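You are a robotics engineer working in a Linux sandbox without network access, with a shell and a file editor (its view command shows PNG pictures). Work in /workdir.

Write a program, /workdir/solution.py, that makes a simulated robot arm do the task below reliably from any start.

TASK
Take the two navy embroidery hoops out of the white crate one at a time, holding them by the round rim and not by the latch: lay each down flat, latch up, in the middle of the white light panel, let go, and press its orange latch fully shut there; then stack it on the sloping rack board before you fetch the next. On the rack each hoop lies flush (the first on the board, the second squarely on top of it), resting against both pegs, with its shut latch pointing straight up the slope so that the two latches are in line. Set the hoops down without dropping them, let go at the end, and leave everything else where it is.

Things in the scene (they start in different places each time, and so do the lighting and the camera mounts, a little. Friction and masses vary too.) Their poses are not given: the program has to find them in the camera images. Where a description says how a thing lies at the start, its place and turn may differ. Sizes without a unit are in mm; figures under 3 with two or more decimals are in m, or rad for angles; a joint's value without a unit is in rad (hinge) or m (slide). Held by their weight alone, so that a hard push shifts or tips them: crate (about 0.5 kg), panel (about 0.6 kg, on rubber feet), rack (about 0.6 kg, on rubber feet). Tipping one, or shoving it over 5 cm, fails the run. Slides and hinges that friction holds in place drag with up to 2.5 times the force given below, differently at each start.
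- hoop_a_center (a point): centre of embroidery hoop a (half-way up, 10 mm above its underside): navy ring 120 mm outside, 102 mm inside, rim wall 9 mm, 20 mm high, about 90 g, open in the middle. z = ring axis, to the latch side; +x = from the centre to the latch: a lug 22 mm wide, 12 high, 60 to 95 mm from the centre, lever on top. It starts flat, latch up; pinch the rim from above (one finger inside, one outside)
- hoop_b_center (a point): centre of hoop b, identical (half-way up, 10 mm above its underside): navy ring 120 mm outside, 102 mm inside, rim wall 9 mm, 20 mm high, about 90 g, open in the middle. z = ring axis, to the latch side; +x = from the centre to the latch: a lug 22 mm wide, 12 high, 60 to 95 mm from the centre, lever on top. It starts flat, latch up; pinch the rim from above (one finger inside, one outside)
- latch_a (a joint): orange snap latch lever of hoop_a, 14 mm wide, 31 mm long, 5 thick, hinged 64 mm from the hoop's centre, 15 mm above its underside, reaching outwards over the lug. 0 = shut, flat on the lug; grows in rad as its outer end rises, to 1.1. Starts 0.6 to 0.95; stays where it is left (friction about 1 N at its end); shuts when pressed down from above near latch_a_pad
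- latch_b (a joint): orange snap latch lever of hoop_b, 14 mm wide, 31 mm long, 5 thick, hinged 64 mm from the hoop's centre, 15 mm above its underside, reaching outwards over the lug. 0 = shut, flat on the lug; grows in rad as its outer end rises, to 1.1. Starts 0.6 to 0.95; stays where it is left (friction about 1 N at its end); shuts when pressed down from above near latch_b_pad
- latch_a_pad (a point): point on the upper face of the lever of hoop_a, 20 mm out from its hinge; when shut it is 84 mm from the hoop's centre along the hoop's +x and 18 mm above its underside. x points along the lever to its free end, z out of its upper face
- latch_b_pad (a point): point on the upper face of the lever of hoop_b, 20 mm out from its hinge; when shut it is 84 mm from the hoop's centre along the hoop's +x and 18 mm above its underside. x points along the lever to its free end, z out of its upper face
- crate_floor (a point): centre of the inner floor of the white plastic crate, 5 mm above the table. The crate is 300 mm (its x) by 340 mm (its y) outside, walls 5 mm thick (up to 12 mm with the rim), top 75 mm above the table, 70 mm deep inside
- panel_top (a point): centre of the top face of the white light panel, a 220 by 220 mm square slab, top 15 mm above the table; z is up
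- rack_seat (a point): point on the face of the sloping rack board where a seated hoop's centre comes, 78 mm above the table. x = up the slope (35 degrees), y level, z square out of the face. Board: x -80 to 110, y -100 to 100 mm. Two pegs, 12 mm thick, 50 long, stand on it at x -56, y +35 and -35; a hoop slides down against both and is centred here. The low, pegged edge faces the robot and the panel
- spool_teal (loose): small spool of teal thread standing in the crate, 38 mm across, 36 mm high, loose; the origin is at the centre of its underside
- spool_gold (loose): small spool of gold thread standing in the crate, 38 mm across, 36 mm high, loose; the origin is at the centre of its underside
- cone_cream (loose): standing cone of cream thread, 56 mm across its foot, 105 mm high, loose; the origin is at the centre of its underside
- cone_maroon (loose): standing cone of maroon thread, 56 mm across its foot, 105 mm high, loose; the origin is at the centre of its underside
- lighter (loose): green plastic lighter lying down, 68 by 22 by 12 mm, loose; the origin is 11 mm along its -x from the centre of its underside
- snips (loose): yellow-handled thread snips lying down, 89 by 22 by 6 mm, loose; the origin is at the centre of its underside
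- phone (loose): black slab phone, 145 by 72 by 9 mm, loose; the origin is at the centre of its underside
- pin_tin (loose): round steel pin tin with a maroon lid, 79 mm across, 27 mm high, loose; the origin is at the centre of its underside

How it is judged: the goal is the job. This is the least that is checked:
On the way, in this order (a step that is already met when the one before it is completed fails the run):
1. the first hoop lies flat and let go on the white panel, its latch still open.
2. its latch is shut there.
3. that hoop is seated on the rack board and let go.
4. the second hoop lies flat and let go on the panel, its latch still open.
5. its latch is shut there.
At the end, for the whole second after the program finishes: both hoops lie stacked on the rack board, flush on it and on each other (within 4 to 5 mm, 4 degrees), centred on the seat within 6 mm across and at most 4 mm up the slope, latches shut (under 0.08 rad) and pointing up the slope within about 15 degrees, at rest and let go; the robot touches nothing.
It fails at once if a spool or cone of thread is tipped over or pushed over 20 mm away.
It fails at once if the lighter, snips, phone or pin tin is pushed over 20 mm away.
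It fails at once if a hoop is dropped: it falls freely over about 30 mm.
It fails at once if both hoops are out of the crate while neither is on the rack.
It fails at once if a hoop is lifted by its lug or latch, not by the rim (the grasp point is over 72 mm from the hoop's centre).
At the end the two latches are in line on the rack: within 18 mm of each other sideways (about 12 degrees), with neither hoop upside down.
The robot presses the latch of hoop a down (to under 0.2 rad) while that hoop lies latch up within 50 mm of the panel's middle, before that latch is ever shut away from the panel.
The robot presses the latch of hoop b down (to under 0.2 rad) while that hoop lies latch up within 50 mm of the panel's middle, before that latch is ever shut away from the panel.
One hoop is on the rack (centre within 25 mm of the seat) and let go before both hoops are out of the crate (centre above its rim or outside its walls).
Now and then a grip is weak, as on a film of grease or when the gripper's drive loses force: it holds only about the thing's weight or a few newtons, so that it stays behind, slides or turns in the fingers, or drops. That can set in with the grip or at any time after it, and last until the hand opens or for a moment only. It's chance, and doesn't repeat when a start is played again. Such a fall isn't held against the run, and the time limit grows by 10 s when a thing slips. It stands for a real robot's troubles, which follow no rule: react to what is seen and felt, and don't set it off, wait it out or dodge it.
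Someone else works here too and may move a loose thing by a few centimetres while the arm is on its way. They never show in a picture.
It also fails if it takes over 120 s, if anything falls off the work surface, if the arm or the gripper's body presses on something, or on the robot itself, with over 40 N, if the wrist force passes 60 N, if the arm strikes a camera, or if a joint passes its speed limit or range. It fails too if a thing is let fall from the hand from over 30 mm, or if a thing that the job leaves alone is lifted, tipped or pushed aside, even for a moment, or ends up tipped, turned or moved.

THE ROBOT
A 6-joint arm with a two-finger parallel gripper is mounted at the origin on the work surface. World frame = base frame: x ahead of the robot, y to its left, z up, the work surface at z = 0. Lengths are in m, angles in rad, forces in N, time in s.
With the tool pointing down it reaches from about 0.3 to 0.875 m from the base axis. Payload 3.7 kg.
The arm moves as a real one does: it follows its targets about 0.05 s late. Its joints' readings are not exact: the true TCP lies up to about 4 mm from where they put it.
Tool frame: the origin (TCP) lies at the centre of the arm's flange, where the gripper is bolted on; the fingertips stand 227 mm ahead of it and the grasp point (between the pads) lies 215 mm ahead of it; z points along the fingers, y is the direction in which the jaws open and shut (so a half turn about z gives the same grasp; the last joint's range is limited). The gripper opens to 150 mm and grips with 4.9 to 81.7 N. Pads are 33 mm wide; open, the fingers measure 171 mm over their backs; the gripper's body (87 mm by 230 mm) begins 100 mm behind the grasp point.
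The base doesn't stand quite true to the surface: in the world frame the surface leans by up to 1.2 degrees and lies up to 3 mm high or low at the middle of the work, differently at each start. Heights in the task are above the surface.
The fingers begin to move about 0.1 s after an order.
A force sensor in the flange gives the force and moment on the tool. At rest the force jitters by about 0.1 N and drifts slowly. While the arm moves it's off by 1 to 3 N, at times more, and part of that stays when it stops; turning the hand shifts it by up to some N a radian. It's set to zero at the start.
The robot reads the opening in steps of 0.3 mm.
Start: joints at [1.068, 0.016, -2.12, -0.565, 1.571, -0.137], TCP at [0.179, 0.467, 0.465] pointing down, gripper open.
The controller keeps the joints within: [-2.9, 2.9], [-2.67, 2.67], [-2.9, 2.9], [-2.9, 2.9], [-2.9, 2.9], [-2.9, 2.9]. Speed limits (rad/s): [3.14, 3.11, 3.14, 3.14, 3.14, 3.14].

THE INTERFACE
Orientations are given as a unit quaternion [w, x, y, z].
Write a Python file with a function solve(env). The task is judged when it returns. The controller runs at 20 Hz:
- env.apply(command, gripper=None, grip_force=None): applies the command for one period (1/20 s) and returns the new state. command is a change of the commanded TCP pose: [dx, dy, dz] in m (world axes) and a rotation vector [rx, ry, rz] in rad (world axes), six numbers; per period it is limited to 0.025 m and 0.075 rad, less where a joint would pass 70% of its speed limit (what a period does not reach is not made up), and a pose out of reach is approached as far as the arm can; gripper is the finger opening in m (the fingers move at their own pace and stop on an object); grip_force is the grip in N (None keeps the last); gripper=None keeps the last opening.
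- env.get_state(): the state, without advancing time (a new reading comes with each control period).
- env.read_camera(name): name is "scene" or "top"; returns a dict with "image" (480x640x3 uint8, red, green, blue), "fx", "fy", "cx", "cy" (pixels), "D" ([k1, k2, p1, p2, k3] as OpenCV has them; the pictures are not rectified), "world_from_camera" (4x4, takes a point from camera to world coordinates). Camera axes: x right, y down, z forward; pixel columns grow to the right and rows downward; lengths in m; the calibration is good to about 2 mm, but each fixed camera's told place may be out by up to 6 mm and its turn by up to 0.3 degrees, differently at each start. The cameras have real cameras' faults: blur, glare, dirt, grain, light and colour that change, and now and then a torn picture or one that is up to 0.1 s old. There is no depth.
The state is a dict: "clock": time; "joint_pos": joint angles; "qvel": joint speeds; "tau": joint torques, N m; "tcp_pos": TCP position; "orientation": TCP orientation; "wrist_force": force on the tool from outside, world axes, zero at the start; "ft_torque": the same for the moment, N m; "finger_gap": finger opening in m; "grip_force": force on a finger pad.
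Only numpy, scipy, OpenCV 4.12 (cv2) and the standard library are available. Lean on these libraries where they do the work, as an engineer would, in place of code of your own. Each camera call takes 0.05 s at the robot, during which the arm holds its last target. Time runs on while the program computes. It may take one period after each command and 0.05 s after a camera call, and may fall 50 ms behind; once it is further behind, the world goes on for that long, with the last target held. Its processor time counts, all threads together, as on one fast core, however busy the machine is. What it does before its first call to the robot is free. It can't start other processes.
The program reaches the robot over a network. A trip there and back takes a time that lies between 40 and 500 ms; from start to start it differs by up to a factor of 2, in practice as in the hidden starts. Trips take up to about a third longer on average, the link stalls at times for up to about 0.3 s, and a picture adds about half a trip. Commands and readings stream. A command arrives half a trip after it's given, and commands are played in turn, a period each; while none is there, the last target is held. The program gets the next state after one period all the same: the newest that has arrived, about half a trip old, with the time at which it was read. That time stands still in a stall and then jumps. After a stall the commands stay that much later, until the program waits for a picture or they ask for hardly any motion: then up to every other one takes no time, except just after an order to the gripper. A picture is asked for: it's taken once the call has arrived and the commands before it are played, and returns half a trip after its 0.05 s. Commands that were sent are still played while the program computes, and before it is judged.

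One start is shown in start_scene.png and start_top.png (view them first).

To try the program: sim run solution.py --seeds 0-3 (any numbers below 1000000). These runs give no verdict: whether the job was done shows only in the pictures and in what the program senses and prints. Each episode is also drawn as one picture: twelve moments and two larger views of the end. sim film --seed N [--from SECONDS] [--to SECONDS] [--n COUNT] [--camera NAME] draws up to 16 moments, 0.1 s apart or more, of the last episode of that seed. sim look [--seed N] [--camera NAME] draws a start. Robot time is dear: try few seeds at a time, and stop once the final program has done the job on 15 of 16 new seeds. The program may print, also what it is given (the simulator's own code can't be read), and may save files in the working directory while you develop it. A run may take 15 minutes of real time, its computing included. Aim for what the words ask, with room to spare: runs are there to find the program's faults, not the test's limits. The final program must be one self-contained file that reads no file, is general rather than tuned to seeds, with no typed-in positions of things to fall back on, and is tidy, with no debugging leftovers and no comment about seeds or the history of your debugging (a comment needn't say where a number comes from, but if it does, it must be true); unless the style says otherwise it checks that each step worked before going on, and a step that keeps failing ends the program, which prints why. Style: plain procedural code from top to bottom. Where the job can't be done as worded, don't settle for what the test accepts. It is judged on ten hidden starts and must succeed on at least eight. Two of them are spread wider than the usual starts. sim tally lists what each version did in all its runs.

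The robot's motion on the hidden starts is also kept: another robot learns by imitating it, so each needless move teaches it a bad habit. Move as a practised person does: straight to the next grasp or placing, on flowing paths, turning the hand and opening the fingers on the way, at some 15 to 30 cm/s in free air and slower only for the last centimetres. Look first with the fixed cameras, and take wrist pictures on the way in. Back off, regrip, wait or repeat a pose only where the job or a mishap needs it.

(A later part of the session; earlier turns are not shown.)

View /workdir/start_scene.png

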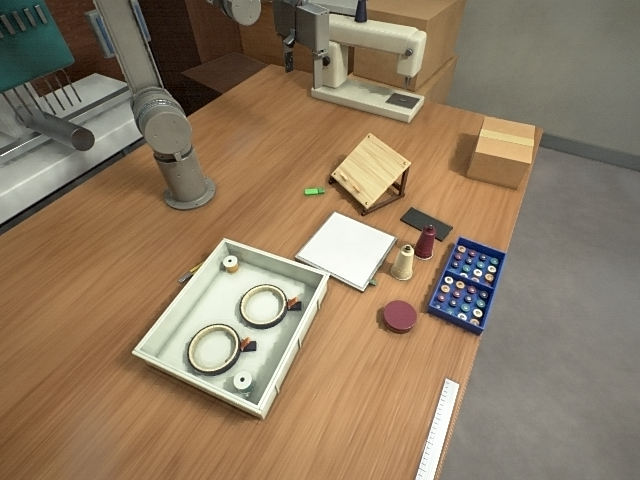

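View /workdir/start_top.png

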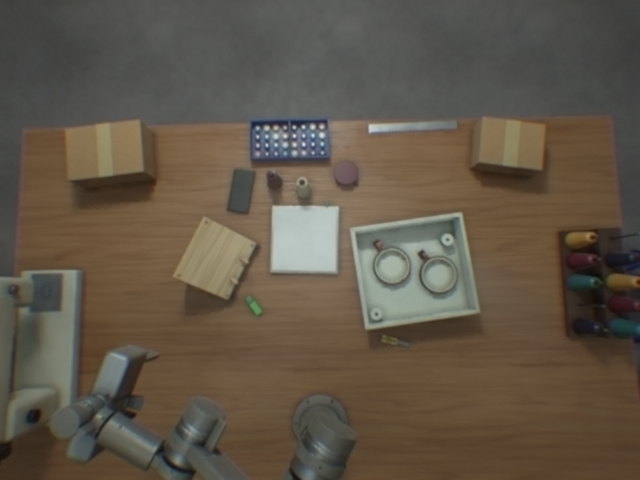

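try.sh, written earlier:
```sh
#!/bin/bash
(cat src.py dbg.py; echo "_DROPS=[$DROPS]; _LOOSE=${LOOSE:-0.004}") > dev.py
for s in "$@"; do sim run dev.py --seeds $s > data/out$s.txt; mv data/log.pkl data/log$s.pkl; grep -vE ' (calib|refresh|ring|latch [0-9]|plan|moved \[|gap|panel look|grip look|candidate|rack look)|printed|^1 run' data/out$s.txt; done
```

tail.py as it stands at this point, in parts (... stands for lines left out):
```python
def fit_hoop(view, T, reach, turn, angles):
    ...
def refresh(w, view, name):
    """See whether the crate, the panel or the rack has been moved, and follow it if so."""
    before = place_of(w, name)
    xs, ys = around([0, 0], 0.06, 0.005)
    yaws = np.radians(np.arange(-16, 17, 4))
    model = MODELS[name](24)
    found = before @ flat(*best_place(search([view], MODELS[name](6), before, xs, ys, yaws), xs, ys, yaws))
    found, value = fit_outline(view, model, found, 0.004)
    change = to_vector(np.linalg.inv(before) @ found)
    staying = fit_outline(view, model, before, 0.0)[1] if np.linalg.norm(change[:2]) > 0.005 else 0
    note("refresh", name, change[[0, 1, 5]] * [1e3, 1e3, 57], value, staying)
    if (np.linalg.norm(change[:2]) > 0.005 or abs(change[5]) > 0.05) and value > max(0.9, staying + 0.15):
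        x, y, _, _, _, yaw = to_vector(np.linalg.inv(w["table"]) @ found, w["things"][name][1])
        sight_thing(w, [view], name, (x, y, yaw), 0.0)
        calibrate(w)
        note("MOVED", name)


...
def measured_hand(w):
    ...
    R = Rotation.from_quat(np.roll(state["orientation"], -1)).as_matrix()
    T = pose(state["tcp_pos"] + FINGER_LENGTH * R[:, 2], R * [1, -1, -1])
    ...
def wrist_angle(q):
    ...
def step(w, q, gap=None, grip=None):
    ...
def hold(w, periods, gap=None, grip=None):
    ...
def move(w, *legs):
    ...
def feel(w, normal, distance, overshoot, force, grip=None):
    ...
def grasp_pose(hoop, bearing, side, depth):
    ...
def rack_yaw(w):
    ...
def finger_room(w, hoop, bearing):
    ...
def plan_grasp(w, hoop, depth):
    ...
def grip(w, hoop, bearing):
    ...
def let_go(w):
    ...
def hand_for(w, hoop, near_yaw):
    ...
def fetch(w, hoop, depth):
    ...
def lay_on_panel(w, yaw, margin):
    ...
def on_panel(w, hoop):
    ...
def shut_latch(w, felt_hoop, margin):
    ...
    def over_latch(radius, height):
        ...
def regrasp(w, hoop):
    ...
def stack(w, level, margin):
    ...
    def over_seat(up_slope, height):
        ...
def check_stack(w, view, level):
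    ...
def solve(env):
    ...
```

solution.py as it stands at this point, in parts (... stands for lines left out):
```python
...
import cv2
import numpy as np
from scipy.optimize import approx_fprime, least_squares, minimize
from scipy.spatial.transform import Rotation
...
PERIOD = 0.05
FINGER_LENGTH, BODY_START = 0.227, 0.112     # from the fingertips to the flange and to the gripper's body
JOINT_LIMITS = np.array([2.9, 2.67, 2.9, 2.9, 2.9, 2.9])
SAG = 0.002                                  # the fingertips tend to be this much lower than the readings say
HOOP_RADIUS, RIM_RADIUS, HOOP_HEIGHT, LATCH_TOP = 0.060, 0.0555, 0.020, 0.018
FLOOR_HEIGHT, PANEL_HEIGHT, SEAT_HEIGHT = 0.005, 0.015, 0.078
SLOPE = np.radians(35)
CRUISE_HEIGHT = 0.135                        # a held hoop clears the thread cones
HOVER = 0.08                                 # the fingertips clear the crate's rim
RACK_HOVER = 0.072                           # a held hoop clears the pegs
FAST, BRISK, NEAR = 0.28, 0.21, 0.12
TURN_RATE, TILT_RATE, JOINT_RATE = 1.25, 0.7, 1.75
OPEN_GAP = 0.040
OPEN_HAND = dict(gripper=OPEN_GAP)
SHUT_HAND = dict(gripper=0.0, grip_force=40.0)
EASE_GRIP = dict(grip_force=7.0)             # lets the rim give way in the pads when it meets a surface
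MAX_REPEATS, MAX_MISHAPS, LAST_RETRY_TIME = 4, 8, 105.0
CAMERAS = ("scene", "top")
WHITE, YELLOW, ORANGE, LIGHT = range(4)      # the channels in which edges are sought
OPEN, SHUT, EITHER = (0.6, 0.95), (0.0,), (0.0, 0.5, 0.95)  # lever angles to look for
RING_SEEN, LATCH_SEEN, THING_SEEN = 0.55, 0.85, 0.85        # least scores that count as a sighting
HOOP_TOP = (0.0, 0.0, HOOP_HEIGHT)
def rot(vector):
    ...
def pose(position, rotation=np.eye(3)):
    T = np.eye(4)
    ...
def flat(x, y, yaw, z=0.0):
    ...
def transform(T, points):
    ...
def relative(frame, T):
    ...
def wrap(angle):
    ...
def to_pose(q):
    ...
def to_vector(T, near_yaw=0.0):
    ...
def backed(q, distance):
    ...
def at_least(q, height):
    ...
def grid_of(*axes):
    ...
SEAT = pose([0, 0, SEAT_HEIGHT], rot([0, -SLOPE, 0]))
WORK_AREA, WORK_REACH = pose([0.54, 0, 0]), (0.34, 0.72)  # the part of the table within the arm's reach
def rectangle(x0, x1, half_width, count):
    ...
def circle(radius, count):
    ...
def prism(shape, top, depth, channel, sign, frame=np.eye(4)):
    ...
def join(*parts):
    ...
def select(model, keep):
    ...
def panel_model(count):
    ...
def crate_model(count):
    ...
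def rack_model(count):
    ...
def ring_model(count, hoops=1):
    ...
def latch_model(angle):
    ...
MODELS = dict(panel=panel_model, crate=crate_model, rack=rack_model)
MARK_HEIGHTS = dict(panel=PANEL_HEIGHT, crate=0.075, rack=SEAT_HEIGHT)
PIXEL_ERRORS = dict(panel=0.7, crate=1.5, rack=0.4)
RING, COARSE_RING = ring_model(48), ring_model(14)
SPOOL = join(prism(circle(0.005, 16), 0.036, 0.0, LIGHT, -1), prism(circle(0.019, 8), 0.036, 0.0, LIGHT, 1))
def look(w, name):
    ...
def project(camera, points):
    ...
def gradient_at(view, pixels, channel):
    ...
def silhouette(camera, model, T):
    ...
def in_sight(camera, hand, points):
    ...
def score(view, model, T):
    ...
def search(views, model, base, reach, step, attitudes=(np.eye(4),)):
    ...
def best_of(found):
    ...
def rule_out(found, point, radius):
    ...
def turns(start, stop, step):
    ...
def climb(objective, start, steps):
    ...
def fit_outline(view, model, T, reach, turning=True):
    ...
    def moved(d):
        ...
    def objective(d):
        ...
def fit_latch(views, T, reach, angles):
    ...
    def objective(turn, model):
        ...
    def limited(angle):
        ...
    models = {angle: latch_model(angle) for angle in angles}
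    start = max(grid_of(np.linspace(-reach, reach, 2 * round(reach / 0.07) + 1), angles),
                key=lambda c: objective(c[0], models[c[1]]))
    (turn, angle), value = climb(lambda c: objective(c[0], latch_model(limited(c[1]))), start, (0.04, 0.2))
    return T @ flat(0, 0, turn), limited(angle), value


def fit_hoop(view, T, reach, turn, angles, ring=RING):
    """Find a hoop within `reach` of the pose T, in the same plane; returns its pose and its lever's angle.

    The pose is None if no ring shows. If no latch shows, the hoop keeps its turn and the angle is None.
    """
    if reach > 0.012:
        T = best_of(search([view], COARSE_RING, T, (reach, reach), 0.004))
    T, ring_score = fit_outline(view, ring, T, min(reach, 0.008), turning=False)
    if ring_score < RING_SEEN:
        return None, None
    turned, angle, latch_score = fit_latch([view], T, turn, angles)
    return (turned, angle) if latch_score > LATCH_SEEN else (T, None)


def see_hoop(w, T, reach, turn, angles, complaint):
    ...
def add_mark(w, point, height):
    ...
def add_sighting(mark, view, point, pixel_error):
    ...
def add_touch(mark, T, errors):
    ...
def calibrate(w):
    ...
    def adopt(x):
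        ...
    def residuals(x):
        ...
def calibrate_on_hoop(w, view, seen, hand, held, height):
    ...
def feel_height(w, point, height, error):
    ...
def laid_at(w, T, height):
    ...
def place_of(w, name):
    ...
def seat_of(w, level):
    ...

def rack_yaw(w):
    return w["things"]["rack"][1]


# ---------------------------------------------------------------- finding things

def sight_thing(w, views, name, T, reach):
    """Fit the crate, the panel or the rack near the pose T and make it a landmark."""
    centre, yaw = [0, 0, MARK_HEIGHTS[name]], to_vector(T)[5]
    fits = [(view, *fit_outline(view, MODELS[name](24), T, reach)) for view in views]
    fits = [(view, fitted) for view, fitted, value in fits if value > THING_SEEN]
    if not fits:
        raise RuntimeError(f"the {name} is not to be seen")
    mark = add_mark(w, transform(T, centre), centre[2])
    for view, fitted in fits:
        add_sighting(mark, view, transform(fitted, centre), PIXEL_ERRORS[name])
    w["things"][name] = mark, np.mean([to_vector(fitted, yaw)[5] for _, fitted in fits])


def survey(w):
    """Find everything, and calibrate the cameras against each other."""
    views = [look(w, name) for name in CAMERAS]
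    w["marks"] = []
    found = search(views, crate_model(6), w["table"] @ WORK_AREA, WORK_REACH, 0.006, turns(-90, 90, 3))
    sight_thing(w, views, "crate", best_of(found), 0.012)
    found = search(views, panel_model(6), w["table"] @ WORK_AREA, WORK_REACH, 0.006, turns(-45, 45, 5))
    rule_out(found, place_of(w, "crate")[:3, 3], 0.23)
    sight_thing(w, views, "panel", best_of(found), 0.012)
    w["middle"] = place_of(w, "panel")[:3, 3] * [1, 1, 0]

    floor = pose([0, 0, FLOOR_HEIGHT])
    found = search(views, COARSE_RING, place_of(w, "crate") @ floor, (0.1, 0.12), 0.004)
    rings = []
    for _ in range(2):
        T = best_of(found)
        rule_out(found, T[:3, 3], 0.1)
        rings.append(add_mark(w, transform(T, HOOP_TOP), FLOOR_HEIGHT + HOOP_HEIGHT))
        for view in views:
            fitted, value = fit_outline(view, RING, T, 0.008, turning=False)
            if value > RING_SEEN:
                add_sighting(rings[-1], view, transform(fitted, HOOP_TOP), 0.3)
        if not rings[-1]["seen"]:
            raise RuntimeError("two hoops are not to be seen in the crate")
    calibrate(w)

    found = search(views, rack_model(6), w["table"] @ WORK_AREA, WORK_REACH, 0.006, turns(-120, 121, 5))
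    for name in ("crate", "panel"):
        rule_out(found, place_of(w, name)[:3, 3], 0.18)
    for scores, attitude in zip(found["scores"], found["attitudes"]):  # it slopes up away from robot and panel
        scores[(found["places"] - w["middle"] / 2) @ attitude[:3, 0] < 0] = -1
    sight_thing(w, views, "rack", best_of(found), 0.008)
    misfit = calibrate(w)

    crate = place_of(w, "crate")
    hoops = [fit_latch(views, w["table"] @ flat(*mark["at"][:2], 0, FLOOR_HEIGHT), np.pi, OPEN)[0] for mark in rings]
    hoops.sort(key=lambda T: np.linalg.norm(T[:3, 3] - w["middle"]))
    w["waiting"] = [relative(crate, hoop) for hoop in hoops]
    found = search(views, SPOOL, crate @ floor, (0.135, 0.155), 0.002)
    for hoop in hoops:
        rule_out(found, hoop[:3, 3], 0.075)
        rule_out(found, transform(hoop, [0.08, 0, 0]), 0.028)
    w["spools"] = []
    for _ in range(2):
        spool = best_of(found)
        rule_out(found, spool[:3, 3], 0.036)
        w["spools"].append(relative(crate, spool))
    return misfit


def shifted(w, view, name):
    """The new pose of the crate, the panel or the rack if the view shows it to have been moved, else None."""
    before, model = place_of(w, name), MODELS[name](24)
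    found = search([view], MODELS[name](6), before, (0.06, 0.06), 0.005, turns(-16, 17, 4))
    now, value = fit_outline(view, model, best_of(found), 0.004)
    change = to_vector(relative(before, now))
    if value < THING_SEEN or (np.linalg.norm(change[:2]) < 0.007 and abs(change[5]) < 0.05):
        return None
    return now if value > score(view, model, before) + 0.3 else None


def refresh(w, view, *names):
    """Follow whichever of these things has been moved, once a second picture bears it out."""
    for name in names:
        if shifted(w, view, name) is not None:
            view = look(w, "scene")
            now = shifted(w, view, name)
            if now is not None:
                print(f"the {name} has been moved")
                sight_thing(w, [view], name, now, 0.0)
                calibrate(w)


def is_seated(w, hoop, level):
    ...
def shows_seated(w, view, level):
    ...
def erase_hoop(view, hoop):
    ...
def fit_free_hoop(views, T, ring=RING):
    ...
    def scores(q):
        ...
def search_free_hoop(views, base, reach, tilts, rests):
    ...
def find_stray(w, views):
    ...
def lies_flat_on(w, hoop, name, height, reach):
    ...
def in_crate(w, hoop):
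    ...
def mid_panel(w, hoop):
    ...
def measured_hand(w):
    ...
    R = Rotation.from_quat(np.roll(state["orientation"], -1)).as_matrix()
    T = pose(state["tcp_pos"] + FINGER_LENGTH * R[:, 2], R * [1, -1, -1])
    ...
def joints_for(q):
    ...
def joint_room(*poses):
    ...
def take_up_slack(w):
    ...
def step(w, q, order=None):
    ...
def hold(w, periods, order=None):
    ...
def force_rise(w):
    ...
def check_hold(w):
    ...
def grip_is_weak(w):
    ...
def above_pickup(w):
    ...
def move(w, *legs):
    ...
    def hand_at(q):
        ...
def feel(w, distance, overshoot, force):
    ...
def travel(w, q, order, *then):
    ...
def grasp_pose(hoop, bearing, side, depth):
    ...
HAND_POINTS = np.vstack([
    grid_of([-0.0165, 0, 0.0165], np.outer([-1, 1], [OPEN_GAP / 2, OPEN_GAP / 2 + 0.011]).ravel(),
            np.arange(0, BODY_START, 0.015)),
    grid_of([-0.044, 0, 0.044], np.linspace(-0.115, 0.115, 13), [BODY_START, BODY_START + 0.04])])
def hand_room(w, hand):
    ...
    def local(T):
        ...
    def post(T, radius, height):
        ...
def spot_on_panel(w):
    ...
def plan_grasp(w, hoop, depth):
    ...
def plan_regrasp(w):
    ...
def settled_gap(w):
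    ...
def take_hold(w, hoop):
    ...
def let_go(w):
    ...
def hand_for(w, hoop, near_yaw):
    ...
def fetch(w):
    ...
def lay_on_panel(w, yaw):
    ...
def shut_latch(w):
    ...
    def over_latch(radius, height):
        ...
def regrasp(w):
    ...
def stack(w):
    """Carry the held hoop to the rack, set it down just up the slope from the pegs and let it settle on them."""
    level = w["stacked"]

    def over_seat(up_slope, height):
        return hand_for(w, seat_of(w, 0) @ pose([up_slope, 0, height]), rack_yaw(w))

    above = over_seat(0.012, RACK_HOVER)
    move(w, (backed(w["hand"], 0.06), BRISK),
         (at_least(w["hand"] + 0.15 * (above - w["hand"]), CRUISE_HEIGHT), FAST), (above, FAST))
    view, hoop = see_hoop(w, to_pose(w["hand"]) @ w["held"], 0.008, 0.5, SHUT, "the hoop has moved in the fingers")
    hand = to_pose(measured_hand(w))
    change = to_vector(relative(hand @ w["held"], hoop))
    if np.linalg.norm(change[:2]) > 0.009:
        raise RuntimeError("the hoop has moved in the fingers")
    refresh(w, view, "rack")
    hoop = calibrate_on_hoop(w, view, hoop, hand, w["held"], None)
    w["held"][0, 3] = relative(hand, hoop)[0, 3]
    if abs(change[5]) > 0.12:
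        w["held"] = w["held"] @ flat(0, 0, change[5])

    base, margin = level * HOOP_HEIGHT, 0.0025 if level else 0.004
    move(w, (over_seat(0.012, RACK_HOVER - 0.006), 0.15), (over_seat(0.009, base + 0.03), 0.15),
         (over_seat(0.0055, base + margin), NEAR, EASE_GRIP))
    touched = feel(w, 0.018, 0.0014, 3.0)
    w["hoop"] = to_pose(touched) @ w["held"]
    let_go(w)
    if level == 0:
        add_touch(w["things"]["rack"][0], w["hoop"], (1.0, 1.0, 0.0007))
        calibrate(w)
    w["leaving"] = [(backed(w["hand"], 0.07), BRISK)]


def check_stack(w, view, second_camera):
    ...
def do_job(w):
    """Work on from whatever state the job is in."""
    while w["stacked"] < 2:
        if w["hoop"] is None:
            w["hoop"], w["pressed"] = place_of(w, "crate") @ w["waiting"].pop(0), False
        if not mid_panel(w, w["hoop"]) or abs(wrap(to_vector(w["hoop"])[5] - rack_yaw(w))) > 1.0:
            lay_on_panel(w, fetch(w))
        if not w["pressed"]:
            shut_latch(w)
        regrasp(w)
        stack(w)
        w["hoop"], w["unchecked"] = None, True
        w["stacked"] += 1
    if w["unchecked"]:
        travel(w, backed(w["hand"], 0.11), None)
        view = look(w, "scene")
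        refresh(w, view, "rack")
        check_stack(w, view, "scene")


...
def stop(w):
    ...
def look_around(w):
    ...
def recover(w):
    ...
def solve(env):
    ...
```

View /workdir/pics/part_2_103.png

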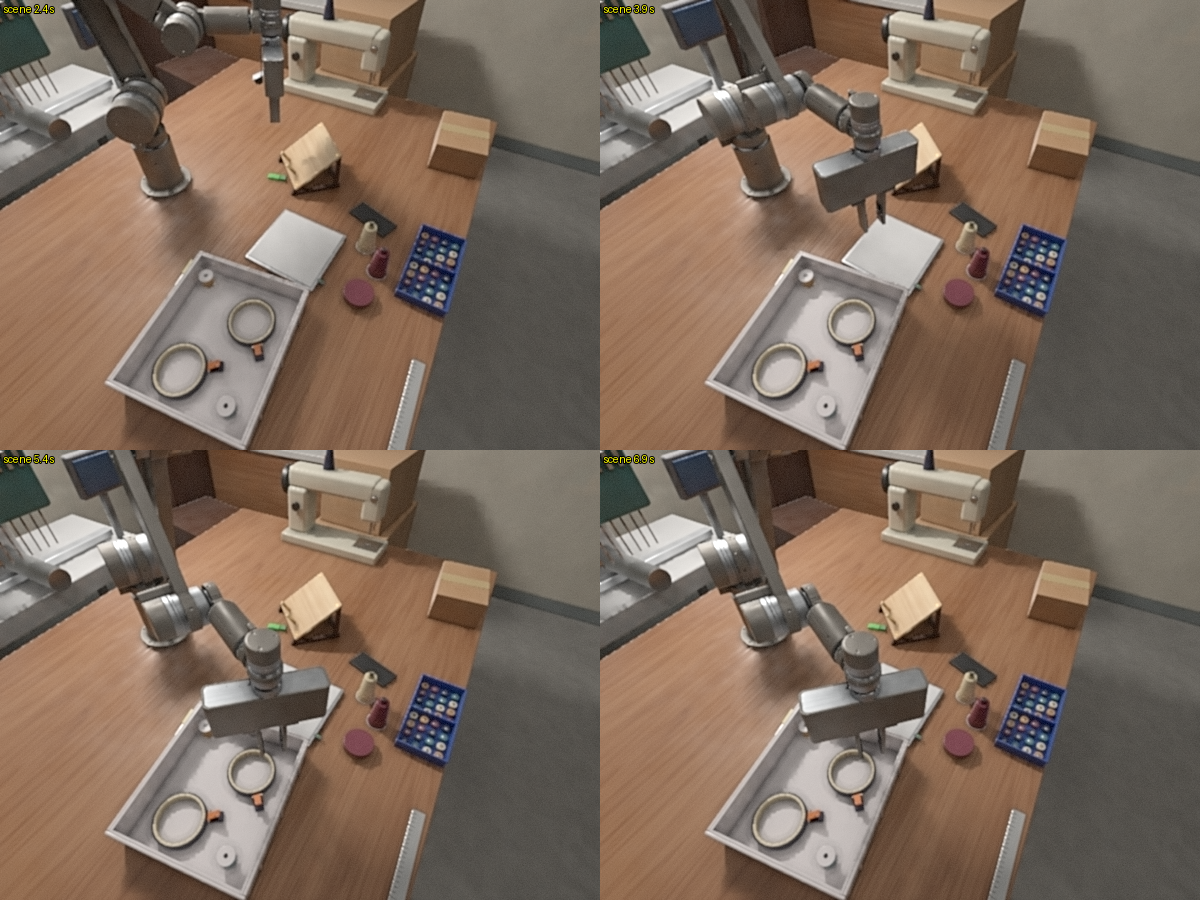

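```bash
cd /workdir && ./try.sh 103 >/dev/null; head -60 data/out103.txt; cat shots.py lib.py
```

```text
seed 103: ran (47.08 s, 1.4 s of it while the program computed)
  peaks (forces smoothed over 0.04 s; joint_speed as a share of its limit): {'wrist_N': 18.41, 'joint_speed': 0.57}; upsets: ['panel was moved 18 mm at 3.1 s']
  printed:
      0.60 calib [-1.35 -0.28  0.02] 2.415
      0.60 calib [-1.94 -0.47 -0.08] 2.753
      0.60 plan [-47.55  45.07] 0.021
      4.88 ring 1.551
      4.88   latch 1.363 0.580 2.808
      4.88 refresh panel [  2.06 -24.04  -0.23] 1.461
      5.28 refresh panel [  1.97 -24.23  -0.22] 1.399
    the panel has been moved
      5.28 calib [-1.94 -0.47 -0.08] 2.756
      5.28 refresh rack [-0.58 -0.65  0.15] 2.135
      5.28 moved [ 8.32 -4.43 -0.    0.    0.    2.79]
    the hoop has been moved
      5.28 refresh crate [ -0.1  -30.42  -0.27] 1.895
      5.61 refresh crate [ -0.06 -30.41  -0.28] 1.900
    the crate has been moved
      5.61 calib [-1.94 -0.47 -0.08] 2.756
      5.61 ring 1.789
      5.61   latch 1.493 0.630 5.962
      5.61 plan [-44.74  45.07] 0.022
      6.63 ring 1.592
      6.63   latch 1.363 0.596 -0.203
      6.63 refresh panel [ 0.24  0.07 -0.1 ] 1.685
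      6.63 refresh rack [-0.58 -0.61  0.19] 2.135
      6.63 moved [ 0.    0.14  0.    0.    0.   -0.2 ]
      6.63 ring 1.798
      6.63   latch 1.489 0.647 -0.057
      8.25 gap 7.930 35.516
     12.11 panel touch 1.308 6.007
     13.79 ring 1.432
     13.79   latch 1.422 0.722 -0.805
     13.79 panel look [-2.94  2.76  0.   -0.   -0.   -0.8 ]
     13.79 calib [-1.5  -0.57 -0.12] 2.751
     13.79 refresh panel [ 0.26  4.24 -0.12] 1.714
     17.15 press -0.102 5.958
     17.15 depth 9.598
     17.15 calib [-1.94 -0.26 -0.17] 2.877
     19.29 ring 1.733
     19.29   latch 1.603 0.000 0.270
     19.29 grip look [-1.76 -0.38  0.    0.   -0.    0.27]
     19.29 gap 10.980 38.449
     21.77 ring 1.208
     21.77   latch 1.133 0.000 1.384
     21.77 rack look [-3.58  0.13 -0.87  0.1   0.15  1.35]
     21.77 refresh rack [-0.76 -2.54  0.08] 1.628
     21.77 calib [-1.75 -0.24 -0.04] 2.794
     23.88 rack touch [ 6.53 -0.31  0.78 -0.09 -0.11  0.01] 5.017
     24.08 calib [-1.63 -0.22  0.05] 2.822
     24.08 plan [34.31 45.07] 0.023
     27.84 ring 1.792
     27.84   latch 1.546 0.631 -0.054
     27.84 refresh panel [ 0.44  1.79 -0.34] 1.838
     27.84 refresh rack [ 0.23 -1.08  0.21] 2.069
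     27.84 ring 0.771
     27.84   latch 0.831 0.000 -11.136
     27.84 stack 0 0.126 -4.267 -0.000 0.000
     27.84 moved [-0.65 -0.26  0.    0.   -0.   -0.05]
     29.52 gap 7.930 36.191
import pickle,sys,cv2,numpy as np
import src as S
L,SH=pickle.load(open('data/log%s.pkl'%sys.argv[1],'rb')); T=[]
for s in SH[2:]:
    cam=s['w']['cameras'][s['name']]; p=s['w']['hand'][:3].copy()
    if len(sys.argv)>2 or s is SH[-1]: p=S.transform(S.place_of(s['w'],'rack'),[0,0,.1])
    c=np.clip(S.project(cam,p-[0,0,.02]).astype(int),[60,60],[580,420])
    im=cv2.resize(s['shot']['image'][c[1]-60:c[1]+60,c[0]-60:c[0]+60,::-1],None,fx=4,fy=4,interpolation=cv2.INTER_CUBIC)
    cv2.putText(im,'%.1f'%s['state']['clock'],(5,25),0,.8,(0,255,255),2); T.append(im)
while len(T)%4: T.append(T[0]*0)
cv2.imwrite('z1.png',np.vstack([np.hstack(T[i:i+4]) for i in range(0,len(T),4)]))
import pickle,cv2,numpy as np,copy
import src as S
S.note=lambda *a:None
np.set_printoptions(precision=1,suppress=True,linewidth=200)
class Env:
    def __init__(s,sh): s.sh=sh
    def read_camera(s,n): return s.sh['shot']
    def get_state(s): return s.sh['state']
def load(seed): return pickle.load(open('data/log%s.pkl'%seed,'rb'))
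def view(sh,w=None):
    w=copy.deepcopy(w or sh['w']); w['hand']=sh['w']['hand']; w['env']=Env(sh); w['readings']=[]; return w,S.look(w,sh['name'])
def crop(sh,v,p,r,f,items):
    c=np.clip(S.project(v['camera'],p).astype(int),r,[640-r,480-r])
    big=cv2.resize(sh['shot']['image'][c[1]-r:c[1]+r,c[0]-r:c[0]+r,::-1],None,fx=f,fy=f,interpolation=cv2.INTER_CUBIC)
    for m,T,col in items:
        for u in S.silhouette(v['camera'],m,T)[1]: cv2.circle(big,tuple(np.int32((u-c+r+.5)*f)),1,col,-1)
    return big
def tile(T,n,name):
    while len(T)%n: T.append(T[0]*0)
    cv2.imwrite(name,np.vstack([np.hstack(T[i:i+n]) for i in range(0,len(T),n)]))
```

```bash
cd /workdir && sed -n 60,120p data/out103.txt; cat > t16.py <<'E'
from lib import *
import sys
L,SH=load(sys.argv[1])
class E2:
    def read_camera(s,n): return [x for x in SH if x['name']==n][0]['shot']
    def get_state(s): return SH[0]['state']
st=SH[0]['state']
w=dict(env=E2(),state=st,readings=[st],cameras={},things={},table=S.pose([0,0,S.SAG]))
w['hand']=S.measured_hand(w)
S.note=lambda *a:print(*a)
print(S.survey(w))
for m in w['marks']:
    p=S.transform(w['table'],m['at'])
    print(m['at']*1e3,{k:S.project(w['cameras'][k],p)-v[0] for k,v in m['seen'].items()})
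T=[]
for n in S.CAMERAS:
    sh=[x for x in SH if x['name']==n][0]; v=S.look(w,n); c=S.place_of(w,'crate')
    it=[(S.crate_model(24),c,(0,0,255)),(S.panel_model(24),S.place_of(w,'panel'),(255,0,0))]+[(S.RING,c@h,(0,255,0)) for h in w['waiting']]
    T.append(crop(sh,v,c[:3,3],140,3,it))
tile(T,2,'z1.png')
E
python3 t16.py 103
```

View /workdir/z1.png

```text
     29.52 gap 7.930 36.191
     33.38 panel touch 2.615 6.000
     35.02 ring 1.496
     35.02   latch 1.401 0.703 -1.199
     35.02 panel look [-1.54  1.39  0.   -0.   -0.   -1.19]
     35.02 calib [-1.59 -0.22  0.08] 2.817
     35.02 refresh panel [ 0.29  3.98 -0.25] 1.723
     37.45 press 0.000 5.557
     39.44 ring 1.727
     39.44   latch 1.666 0.000 1.131
     39.44 grip look [-0.72 -0.54  0.    0.   -0.    1.13]
     39.44 gap 10.980 38.464
     41.92 ring 1.166
     41.92   latch 1.189 0.000 1.832
     41.92 rack look [-2.7   0.16 -0.6   0.1   0.07  1.8 ]
     41.92 refresh rack [ 0.47 -2.83  0.28] 1.626
     41.92 calib [-1.46 -0.21  0.16] 2.777
     44.03 rack touch [ 6.66 -0.26 -0.45 -0.1  -0.14  0.01] 5.989
     45.62 SLACK [ 6.39  3.74  3.67 -1.17 -2.44 -0.06]
     45.62 refresh rack [0.51 0.13 0.36] 1.731
     45.62 ring 0.858
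     45.62   latch 0.673 0.000 -9.847
     45.62 stack 1 -1.270 -0.668 0.000 0.000
    done: both hoops are stacked on the rack with their latches shut
seed 103 drawn, picture: /workdir/pics/film_44_103.png
1 run
calib [-1.4 -0.3  0. ] 2.4150125654573578
calib [-1.9 -0.5 -0.1] 2.752839343885106
2.752839343885106
[ 522.2 -339.5   75. ] {'scene': array([-0.5,  1.6]), 'top': array([-5.5,  0.4])}
[541.2 -25.8  15. ] {'scene': array([-0.1, -0.6]), 'top': array([ 0.4, -0.3])}
[ 558.1 -283.8   25. ] {'top': array([-0., -0.])}
[ 482.3 -453.6   25. ] {'top': array([-0., -0.])}
[402.5 280.7  78. ] {'scene': array([ 0.2, -0.1]), 'top': array([0.2, 0.1])}
```

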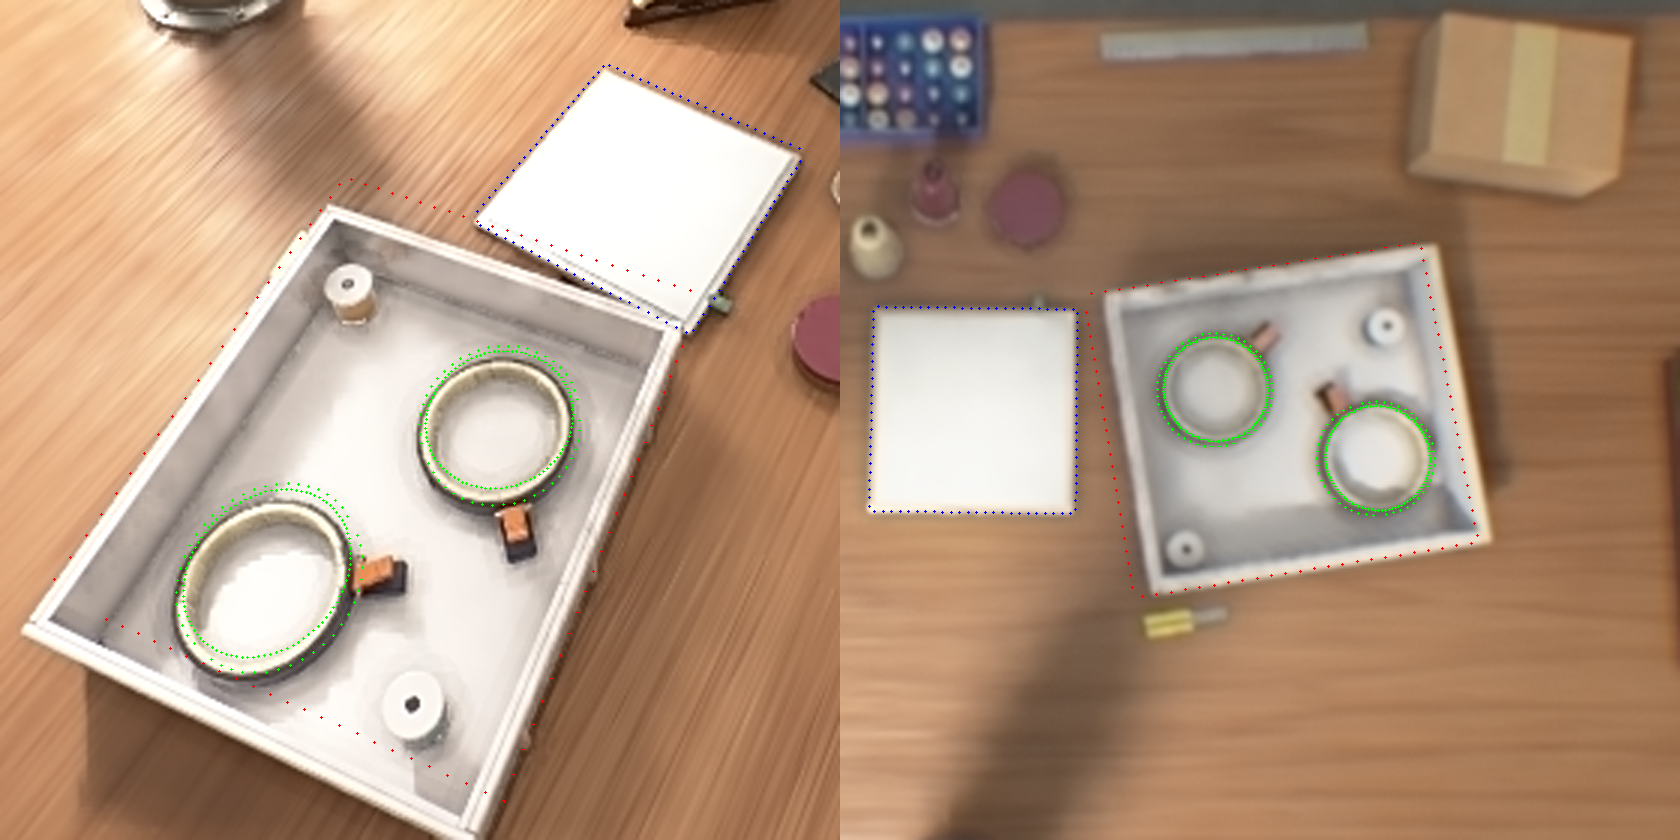

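```bash
cd /workdir && cat t4.py | head -30; ls data | head -80; python3 - <<'E'
import pickle,numpy as np
np.set_printoptions(precision=2,suppress=True,linewidth=200)
L,_=pickle.load(open('data/log103.pkl','rb'))
S=[e[4] for e in L if e[0]=='step']
J=np.array([s['joint_pos'] for s in S]); print(J.min(0),J.max(0))
for s in S[::3]:
    if s['clock']>43.5 or 23.8<s['clock']<26.5: print('%.2f'%s['clock'],np.array(s['joint_pos']),np.array(s['tau']))
E
```

```text
import pickle,time,sys,numpy as np,cv2
import src as S
S.note=lambda *a:None
np.set_printoptions(precision=2,suppress=True,linewidth=200)
class Env:
    def __init__(s,d): s.d=d
    def read_camera(s,n): return s.d[n]
    def get_state(s): return {}
for s in range(20):
    d=pickle.load(open('data/s%d.pkl'%s,'rb'))
    w=dict(env=Env(d),cameras={},things={},table=np.eye(4),hand=np.array([.18,.47,.24,0,0,1.2]))
    t=time.process_time(); m=S.survey(w); t=time.process_time()-t
    V=[S.look(w,n) for n in S.CAMERAS]; cr=S.place_of(w,'crate'); H=[cr@h for h in w['waiting']]
    la=[S.fit_latch([v],h,0.3,S.OPEN) for h in H for v in V]
    P=[]
    for h in H:
        w['waiting'].pop(0); t1=time.process_time(); q,yaw=S.plan_grasp(w,h,.009); t1=time.process_time()-t1
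        P.append('%.0f>%.0f r%.0f'%(q[5]*57.3,(yaw-S.rack_yaw(w))*57.3,S.hand_room(w,S.to_pose(q))*1e3))
    hoop=S.laid_at(w,S.pose(S.place_of(w,'panel')[:3,3]),.015)@S.flat(0,0,S.rack_yaw(w)); w['hoop']=hoop
    vis=[S.in_sight(V[0]['camera'],S.to_pose(S.regrasp_pose(w)),S.silhouette(V[0]['camera'],M,hoop)[0]).mean() for M in (S.RING,S.latch_model(0))]
    print(s,'%.2f %.2f m%.1f'%(t,t1,m),[ '%.0f %.2f %.1f'%(S.to_vector(l[0])[5]*57.3,l[1],l[2]) for l in la],P,np.array(vis),np.array([x[:2,3] for x in w['spools']]).ravel())
e1.pkl
final_100.txt
log0.pkl
log1.pkl
log10.pkl
log103.pkl
log11.pkl
log12.pkl
log13.pkl
log14.pkl
log15.pkl
log2.pkl
log3.pkl
log4.pkl
log5.pkl
log6.pkl
log7.pkl
log8.pkl
log9.pkl
logd1.pkl
logd6.pkl
logd8.pkl
logd9.pkl
out0.txt
out1.txt
out10.txt
out103.txt
out12.txt
out13.txt
out14.txt
out15.txt
out3.txt
out5.txt
out6.txt
out7.txt
out8.txt
out9.txt
s0.pkl
s1.pkl
s10.pkl
s11.pkl
s12.pkl
s13.pkl
s14.pkl
s15.pkl
s16.pkl
s17.pkl
s18.pkl
s19.pkl
s2.pkl
s3.pkl
s4.pkl
s5.pkl
s6.pkl
s7.pkl
s8.pkl
s9.pkl
[-0.85 -0.19 -2.9  -2.7   1.56 -1.45] [ 1.07  1.01 -1.87 -0.56  1.89  0.52]
23.82 [ 0.46  1.   -2.68 -2.7   1.75  0.52] [  2.32 -19.93  -1.05  -4.66   0.03   0.17]
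23.98 [ 0.46  1.01 -2.68 -2.7   1.75  0.52] [  2.5  -16.88   0.17  -3.47   0.02   0.16]
24.13 [ 0.46  1.01 -2.68 -2.7   1.75  0.52] [ -1.78 -32.06  -6.72  -3.37   0.23  -0.1 ]
24.27 [ 0.46  1.   -2.68 -2.7   1.75  0.52] [ -1.26 -26.85  -3.61  -3.74   0.34  -0.16]
24.43 [ 0.46  1.   -2.68 -2.7   1.75  0.52] [ -2.74 -32.5   -6.03  -3.83   0.42  -0.2 ]
24.57 [ 0.45  0.98 -2.71 -2.7   1.76  0.51] [ -3.7  -43.31  -9.5   -5.02   0.44  -0.22]
24.73 [ 0.44  0.92 -2.77 -2.7   1.76  0.5 ] [ -5.36 -35.21  -4.23  -3.19   0.44  -0.31]
24.88 [ 0.4   0.82 -2.84 -2.65  1.78  0.45] [-13.14 -25.21   0.56  -2.19   0.42  -0.54]
25.02 [ 0.32  0.74 -2.86 -2.55  1.82  0.35] [ -7.58 -30.05   1.44  -2.18   0.39  -0.41]
25.19 [ 0.19  0.6  -2.85 -2.33  1.86  0.18] [  1.14 -25.91   4.22  -3.12   0.5   -0.17]
25.32 [ 0.1   0.49 -2.83 -2.15  1.88  0.06] [  0.44 -16.42   5.29  -3.52   0.51  -0.14]
25.48 [-0.01  0.37 -2.77 -1.91  1.89 -0.1 ] [ -0.42 -11.04   5.84  -4.01   0.55  -0.15]
25.63 [-0.1   0.3  -2.72 -1.73  1.89 -0.23] [ -1.96 -16.2    5.11  -4.03   0.12  -0.18]
25.77 [-0.18  0.24 -2.69 -1.59  1.89 -0.36] [ -1.73 -16.54   8.81  -3.84   0.21  -0.18]
25.93 [-0.27  0.18 -2.66 -1.45  1.87 -0.5 ] [ -0.87 -12.46  11.31  -3.89   0.19  -0.17]
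26.08 [-0.35  0.15 -2.61 -1.33  1.85 -0.62] [ -0.89 -12.99  11.8   -3.9    0.17  -0.15]
26.23 [-0.43  0.14 -2.57 -1.24  1.83 -0.74] [ -0.93 -14.37  12.41  -3.88   0.14  -0.14]
26.38 [-0.49  0.15 -2.52 -1.17  1.8  -0.84] [-1.16 -7.27 12.84 -3.76  0.1  -0.16]
43.53 [ 0.44  0.94 -2.73 -2.69  1.76  0.52] [  2.29 -19.81  -1.25  -6.02   0.06   0.17]
43.68 [ 0.44  0.94 -2.73 -2.69  1.76  0.52] [  2.31 -20.09  -1.26  -6.08   0.07   0.18]
43.77 [ 0.44  0.94 -2.73 -2.69  1.76  0.52] [  2.29 -19.9   -1.23  -5.9    0.06   0.17]
43.98 [ 0.44  0.95 -2.73 -2.69  1.76  0.52] [  2.1  -18.54  -0.28  -4.42  -0.01   0.16]
44.13 [ 0.44  0.95 -2.73 -2.69  1.76  0.52] [  2.52 -16.18   0.64  -4.41  -0.03   0.2 ]
44.28 [ 0.44  0.95 -2.73 -2.69  1.76  0.52] [  1.61 -19.86  -0.78  -3.66  -0.07   0.14]
44.42 [ 0.44  0.95 -2.73 -2.69  1.76  0.52] [ -0.8  -25.59  -3.31  -3.77   0.3   -0.23]
44.58 [ 0.44  0.95 -2.73 -2.69  1.76  0.52] [ -2.63 -29.85  -4.93  -3.72   0.45  -0.19]
44.74 [ 0.44  0.93 -2.74 -2.68  1.76  0.52] [ -4.16 -45.79  -9.66  -3.89   0.46  -0.24]
44.89 [ 0.43  0.87 -2.8  -2.67  1.77  0.51] [ -3.27 -43.53  -5.79  -3.27   0.44  -0.22]
45.04 [ 0.41  0.76 -2.86 -2.62  1.78  0.49] [ -2.08 -37.51  -1.29  -2.6    0.46  -0.18]
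45.17 [ 0.39  0.62 -2.9  -2.52  1.79  0.47] [  1.71 -63.32 -23.58   0.32   0.37  -0.09]
```

```bash
cd /workdir && cp src.py src_v1.py && python3 - <<'E'
s=open('src.py').read()
old=s[s.index("def sight_thing("):s.index("    fits = [(view, fitted) for view, fitted, value in fits if value > THING_SEEN]")]
new='''def locate(view, name, T, reach, degrees):
    """Find the crate, the panel or the rack within this reach and turn of the pose T; returns its pose and score."""
    found = search([view], MODELS[name](6), T, (reach, reach), 0.005, turns(-degrees, degrees + 1, 4))
    return fit_outline(view, MODELS[name](24), best_of(found), 0.004)


def sight_thing(w, views, name, T):
    """Find the crate, the panel or the rack near the pose T in each view, and make it a landmark."""
    centre, yaw = [0, 0, MARK_HEIGHTS[name]], to_vector(T)[5]
    fits = [(view, *locate(view, name, T, 0.05, 4)) for view in views]
    note("sight", name, [(to_vector(relative(T, f))[[0, 1, 5]] * [1e3, 1e3, 57], round(v, 2)) for _, f, v in fits])  # DEV
'''
s=s.replace(old,new)
s=s.replace('best_of(found), 0.012)\n    found = search(views, panel','best_of(found))\n    found = search(views, panel')
s=s.replace('"panel", best_of(found), 0.012)','"panel", best_of(found))').replace('"rack", best_of(found), 0.008)','"rack", best_of(found))').replace("sight_thing(w, [view], name, now, 0.0)","sight_thing(w, [view], name, now)")
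s=s.replace('''    before, model = place_of(w, name), MODELS[name](24)
    found = search([view], MODELS[name](6), before, (0.06, 0.06), 0.005, turns(-16, 17, 4))
    now, value = fit_outline(view, model, best_of(found), 0.004)
''','''    before = place_of(w, name)
    now, value = locate(view, name, before, 0.06, 16)
''').replace("return now if value > score(view, model, before) + 0.3 else None","return now if value > score(view, MODELS[name](24), before) + 0.3 else None")
s=s.replace('''            fitted, value = fit_outline(view, RING, T, 0.008, turning=False)
            if value > RING_SEEN:
                add_sighting''','''            fitted = fit_ring(view, T, 0.024)
            if fitted is not None:
                add_sighting''')
old=s[s.index("def fit_hoop("):s.index("    turned, angle, latch_score = fit_latch([view]")]
new='''def fit_ring(view, T, reach, ring=RING):
    """The pose of a hoop's ring within `reach` of the pose T, in the same plane; None if none shows."""
    if reach > 0.012:
        T = best_of(search([view], COARSE_RING, T, (reach, reach), 0.004))
    T, value = fit_outline(view, ring, T, min(reach, 0.008), turning=False)
    note("ring", value)  # DEV
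    return T if value > RING_SEEN else None


def fit_hoop(view, T, reach, turn, angles, ring=RING):
    """Find a hoop within `reach` and `turn` of the pose T; returns its pose and its lever's angle.

    The pose is None if no ring shows. If no latch shows, the hoop keeps its turn and the angle is None.
    """
    T = fit_ring(view, T, reach, ring)
    if T is None:
        return None, None
'''
s=s.replace(old,new)
s=s.replace('''    w["leaving"] = [(backed(w["hand"], 0.07), BRISK)]


def check_stack''','''    clear = backed(w["hand"], 0.03)
    w["leaving"] = [(clear, BRISK), (at_least(clear, clear[2] + 0.05), BRISK)]


def check_stack''')
s=s.replace('travel(w, backed(w["hand"], 0.11), None)','travel(w, at_least(backed(w["hand"], 0.03), 0.21), None)')
open('src.py','w').write(s)
E
cat > t17.py <<'E'
from lib import *
import sys,time,glob,re
import src_v1 as V1
V1.note=lambda *a:None
st=load(103)[1][0]['state']
D={('s%d'%s):pickle.load(open('data/s%d.pkl'%s,'rb')) for s in range(20)}
for f in glob.glob('data/log*.pkl'):
    try:
        SH=pickle.load(open(f,'rb'))[1]; D[f[5:-4]]={x['name']:x['shot'] for x in SH[:2]}
    except Exception as e: pass
class E2:
    def __init__(s,d): s.d=d
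    def read_camera(s,n): return s.d[n]
    def get_state(s): return st
def run(M,d):
    w=dict(env=E2(d),state=st,readings=[st],cameras={},things={},table=S.pose([0,0,S.SAG])); w['hand']=S.measured_hand(w)
    t=time.process_time(); m=M.survey(w); return w,m,time.process_time()-t
for k,d in D.items():
    if len(d)<2: continue
    N=[]; S.note=lambda *a:N.append(a)
    w,m,t=run(S,d); w1,m1,t1=run(V1,d)
    diff=[np.linalg.norm(a['at']-b['at'])*1e3 for a,b in zip(w['marks'],w1['marks'])]
    print('%-6s m %.1f/%.1f t %.2f/%.2f'%(k,m,m1,t,t1),np.array(diff),' '.join('%s %s'%(n[1][0],' '.join('%.0f,%.0f:%.1f'%(f[0],f[1],v) for f,v in n[2])) for n in N if n[0]=='sight'),np.array([n[1] for n in N if n[0]=='ring']))
E
python3 t17.py
```

```text
s0     m 1.3/1.3 t 0.50/0.47 [0.3 0.1 0.1 0.1 0.1] c -1,-1:1.6 8,11:1.6 p -2,4:2.1 7,-5:1.6 r 4,4:2.0 -3,-5:1.9 [1.9 1.3 1.7 1.3]
s1     m 1.2/1.2 t 0.49/0.48 [13.2  0.2  0.3  0.2  0.2] c 1,-23:1.6 1,-0:1.7 p 5,-6:1.9 -2,1:2.0 r 1,3:2.1 2,5:1.9 [1.8 1.4 1.8 1.3]
s2     m 1.2/1.2 t 0.48/0.49 [0.1 0.1 0.1 0.  0.1] c -0,-1:1.9 4,1:1.8 p -3,-2:2.0 6,-7:2.0 r 2,3:2.0 1,-3:1.9 [1.8 1.3 1.8 1.3]
s3     m 1.2/1.3 t 0.50/0.47 [0.  0.2 0.1 0.  0.2] c 1,-2:1.9 -3,5:1.6 p 5,4:1.5 -0,-1:1.7 r -0,-2:1.9 6,-2:1.5 [1.7 1.1 1.6 1.2]
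s4     m 0.9/0.9 t 0.52/0.48 [0.1 0.1 0.1 0.1 0.1] c -2,-1:1.6 6,1:1.8 p 3,6:1.6 6,-3:2.1 r 0,4:2.2 0,2:2.0 [1.5 1.  1.7 1. ]
s5     m 1.9/1.8 t 0.48/0.47 [4.4 0.2 0.1 0.1 0.2] c 4,-0:2.1 -11,14:1.4 p -2,1:2.4 0,-3:1.6 r -2,3:2.1 -2,-2:1.8 [1.6 1.2 1.8 1.3]
s6     m 0.7/0.7 t 0.47/0.47 [0.1 0.1 0.1 0.  0.1] c -1,1:1.9 -2,-2:1.8 p 4,4:2.0 0,-5:2.0 r -1,1:2.0 -2,-1:2.1 [1.8 1.2 1.8 1.1]
s7     m 1.1/1.1 t 0.48/0.47 [0.1 0.1 0.1 0.1 0.1] c -3,-1:1.7 -7,1:1.7 p 0,1:1.6 2,-5:2.0 r 1,-0:2.1 -3,-0:2.1 [1.8 1.2 1.8 1.1]
s8     m 0.6/0.6 t 0.48/0.47 [0.  0.1 0.  0.  0.1] c 4,0:2.0 -0,3:1.8 p 1,-0:1.8 -5,0:2.0 r -4,-4:2.2 1,3:2.0 [1.8 1.  1.8 1. ]
s9     m 0.9/0.9 t 0.48/0.48 [0.1 0.1 0.1 0.  0.1] c -2,-3:1.9 3,-5:1.9 p -5,-2:2.4 7,-9:2.0 r 0,-2:2.2 3,-2:2.0 [1.8 1.4 1.9 1.5]
s10    m 1.2/0.8 t 0.47/0.47 [4.5 0.1 0.1 0.1 0.2] c 1,-10:1.7 -2,-6:1.9 p 1,3:2.3 -1,-5:2.0 r -1,3:2.2 -0,1:2.1 [1.9 1.3 1.7 1.1]
s11    m 1.0/1.0 t 0.48/0.47 [0.1 0.  0.1 0.  0.1] c 3,0:2.2 -3,7:1.1 p -0,1:1.8 -6,3:1.7 r 1,-2:2.1 5,3:1.6 [1.4 0.7 1.7 0.9]
s12    m 1.2/1.2 t 0.48/0.48 [0.  0.1 0.1 0.  0.1] c -0,-4:2.1 -10,8:1.6 p 3,-5:1.7 -0,-0:2.0 r -4,-6:1.8 6,3:2.1 [1.8 0.9 1.8 0.9]
s13    m 0.5/0.5 t 0.49/0.47 [0.1 0.1 0.2 0.  0.1] c -3,-3:2.1 4,-3:1.7 p -1,1:1.9 6,2:1.8 r 0,11:2.0 -1,45:0.7 [1.8 1.2 1.6 1. ]
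s14    m 1.0/1.0 t 0.49/0.46 [0.2 0.2 0.1 0.  0.1] c 1,-4:2.2 2,2:1.7 p -0,1:1.6 0,-4:1.9 r -1,-3:2.2 1,3:1.8 [2.1 1.1 2.  0.9]
s15    m 1.0/1.0 t 0.48/0.47 [0.3 0.1 0.  0.1 0. ] c 3,-1:1.4 -7,10:1.7 p -1,-1:1.6 -2,4:2.1 r 2,-3:2.2 -0,-1:2.0 [1.8 0.9 1.6 0.9]
s16    m 1.0/1.1 t 0.48/0.47 [  0.    0.  160.  160.    0.2] c 2,2:2.0 -5,1:1.6 p 3,3:1.6 -2,-8:2.0 r -4,-5:1.8 0,1:2.0 [1.9 0.9 1.8 0.9]
s17    m 1.9/1.9 t 0.48/0.47 [0.1 0.1 0.  0.1 0.2] c 7,-9:2.0 -2,3:1.8 p 5,-2:2.3 -2,0:1.8 r 0,3:2.1 -2,-1:1.9 [1.5 1.2 1.8 1.4]
s18    m 1.0/1.0 t 0.47/0.47 [0.  0.1 0.  0.  0. ] c 0,1:1.6 -4,-4:1.8 p 2,1:1.4 -1,-0:1.9 r -1,-0:2.1 -3,2:2.0 [1.8 1.4 1.6 1.2]
s19    m 1.1/1.0 t 0.48/0.47 [0.1 0.2 0.1 0.  0.1] c -1,-7:1.6 5,8:1.9 p -6,2:2.0 4,2:2.0 r 0,-1:2.2 -2,-0:2.1 [1.8 0.9 1.8 0.8]
log10  m 1.2/0.8 t 0.48/0.48 [4.5 0.1 0.1 0.1 0.2] c 1,-10:1.7 -2,-6:1.9 p 1,3:2.3 -1,-5:2.0 r -1,3:2.2 -0,1:2.1 [1.9 1.3 1.7 1.1]
log6   m 0.7/0.7 t 0.49/0.48 [0.1 0.1 0.1 0.  0.1] c -1,1:1.9 -2,-2:1.8 p 4,4:2.0 0,-5:2.0 r -1,1:2.0 -2,-1:2.1 [1.8 1.2 1.8 1.1]
logd6  m 0.7/0.7 t 0.51/0.50 [0.1 0.1 0.1 0.  0.1] c -1,1:1.9 -2,-2:1.8 p 4,4:2.0 0,-5:2.0 r -1,1:2.0 -2,-1:2.1 [1.8 1.2 1.8 1.1]
log0   m 1.3/1.3 t 0.53/0.52 [0.3 0.1 0.1 0.1 0.1] c -1,-1:1.6 8,11:1.6 p -2,4:2.1 7,-5:1.6 r 4,4:2.0 -3,-5:1.9 [1.9 1.3 1.7 1.3]
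logd8  m 0.6/0.6 t 0.57/0.53 [0.  0.1 0.  0.  0.1] c 4,0:2.0 -0,3:1.8 p 1,-0:1.8 -5,0:2.0 r -4,-4:2.2 1,3:2.0 [1.8 1.  1.8 1. ]
log11  m 1.0/1.0 t 0.58/0.54 [0.1 0.  0.1 0.  0.1] c 3,0:2.2 -3,7:1.1 p -0,1:1.8 -6,3:1.7 r 1,-2:2.1 5,3:1.6 [1.4 0.7 1.7 0.9]
log12  m 1.2/1.2 t 0.54/0.53 [0.  0.1 0.1 0.  0.1] c -0,-4:2.1 -10,8:1.6 p 3,-5:1.7 -0,-0:2.0 r -4,-6:1.8 6,3:2.1 [1.8 0.9 1.8 0.9]
log2   m 1.2/1.2 t 0.56/0.56 [0.1 0.1 0.1 0.  0.1] c -0,-1:1.9 4,1:1.8 p -3,-2:2.0 6,-7:2.0 r 2,3:2.0 1,-3:1.9 [1.8 1.3 1.8 1.3]
log103 m 1.7/2.8 t 0.63/0.56 [25.7  2.3  6.5  7.2  4.4] c -0,-27:1.9 3,-4:2.0 p 3,-7:1.6 2,11:2.1 r 1,-5:2.1 2,-1:1.8 [1.8 1.4 1.8 1.4]
log9   m 0.9/0.9 t 0.56/0.56 [0.1 0.1 0.1 0.  0.1] c -2,-3:1.9 3,-5:1.9 p -5,-2:2.4 7,-9:2.0 r 0,-2:2.2 3,-2:2.0 [1.8 1.4 1.9 1.5]
logd1  m 1.2/1.2 t 0.57/0.60 [13.2  0.2  0.3  0.2  0.2] c 1,-23:1.6 1,-0:1.7 p 5,-6:1.9 -2,1:2.0 r 1,3:2.1 2,5:1.9 [1.8 1.4 1.8 1.3]
log14  m 1.0/1.0 t 0.52/0.54 [0.2 0.2 0.1 0.  0.1] c 1,-4:2.2 2,2:1.7 p -0,1:1.6 0,-4:1.9 r -1,-3:2.2 1,3:1.8 [2.1 1.1 2.  0.9]
log1   m 1.2/1.2 t 0.58/0.59 [13.2  0.2  0.3  0.2  0.2] c 1,-23:1.6 1,-0:1.7 p 5,-6:1.9 -2,1:2.0 r 1,3:2.1 2,5:1.9 [1.8 1.4 1.8 1.3]
log8   m 0.6/0.6 t 0.60/0.55 [0.  0.1 0.  0.  0.1] c 4,0:2.0 -0,3:1.8 p 1,-0:1.8 -5,0:2.0 r -4,-4:2.2 1,3:2.0 [1.8 1.  1.8 1. ]
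log5   m 1.9/1.8 t 0.56/0.56 [4.4 0.2 0.1 0.1 0.2] c 4,-0:2.1 -11,14:1.4 p -2,1:2.4 0,-3:1.6 r -2,3:2.1 -2,-2:1.8 [1.6 1.2 1.8 1.3]
log4   m 0.9/0.9 t 0.60/0.57 [0.1 0.1 0.1 0.1 0.1] c -2,-1:1.6 6,1:1.8 p 3,6:1.6 6,-3:2.1 r 0,4:2.2 0,2:2.0 [1.5 1.  1.7 1. ]
log7   m 1.1/1.1 t 0.59/0.56 [0.1 0.1 0.1 0.1 0.1] c -3,-1:1.7 -7,1:1.7 p 0,1:1.6 2,-5:2.0 r 1,-0:2.1 -3,-0:2.1 [1.8 1.2 1.8 1.1]
log3   m 1.2/1.3 t 0.55/0.53 [0.  0.2 0.1 0.  0.2] c 1,-2:1.9 -3,5:1.6 p 5,4:1.5 -0,-1:1.7 r -0,-2:1.9 6,-2:1.5 [1.7 1.1 1.6 1.2]
log15  m 1.0/1.0 t 0.57/0.61 [0.3 0.1 0.  0.1 0. ] c 3,-1:1.4 -7,10:1.7 p -1,-1:1.6 -2,4:2.1 r 2,-3:2.2 -0,-1:2.0 [1.8 0.9 1.6 0.9]
logd9  m 0.9/0.9 t 0.62/0.57 [0.1 0.1 0.1 0.  0.1] c -2,-3:1.9 3,-5:1.9 p -5,-2:2.4 7,-9:2.0 r 0,-2:2.2 3,-2:2.0 [1.8 1.4 1.9 1.5]
log13  m 0.5/0.5 t 0.54/0.52 [0.1 0.1 0.2 0.  0.1] c -3,-3:2.1 4,-3:1.7 p -1,1:1.9 6,2:1.8 r 0,11:2.0 -1,45:0.7 [1.8 1.2 1.6 1. ]
```

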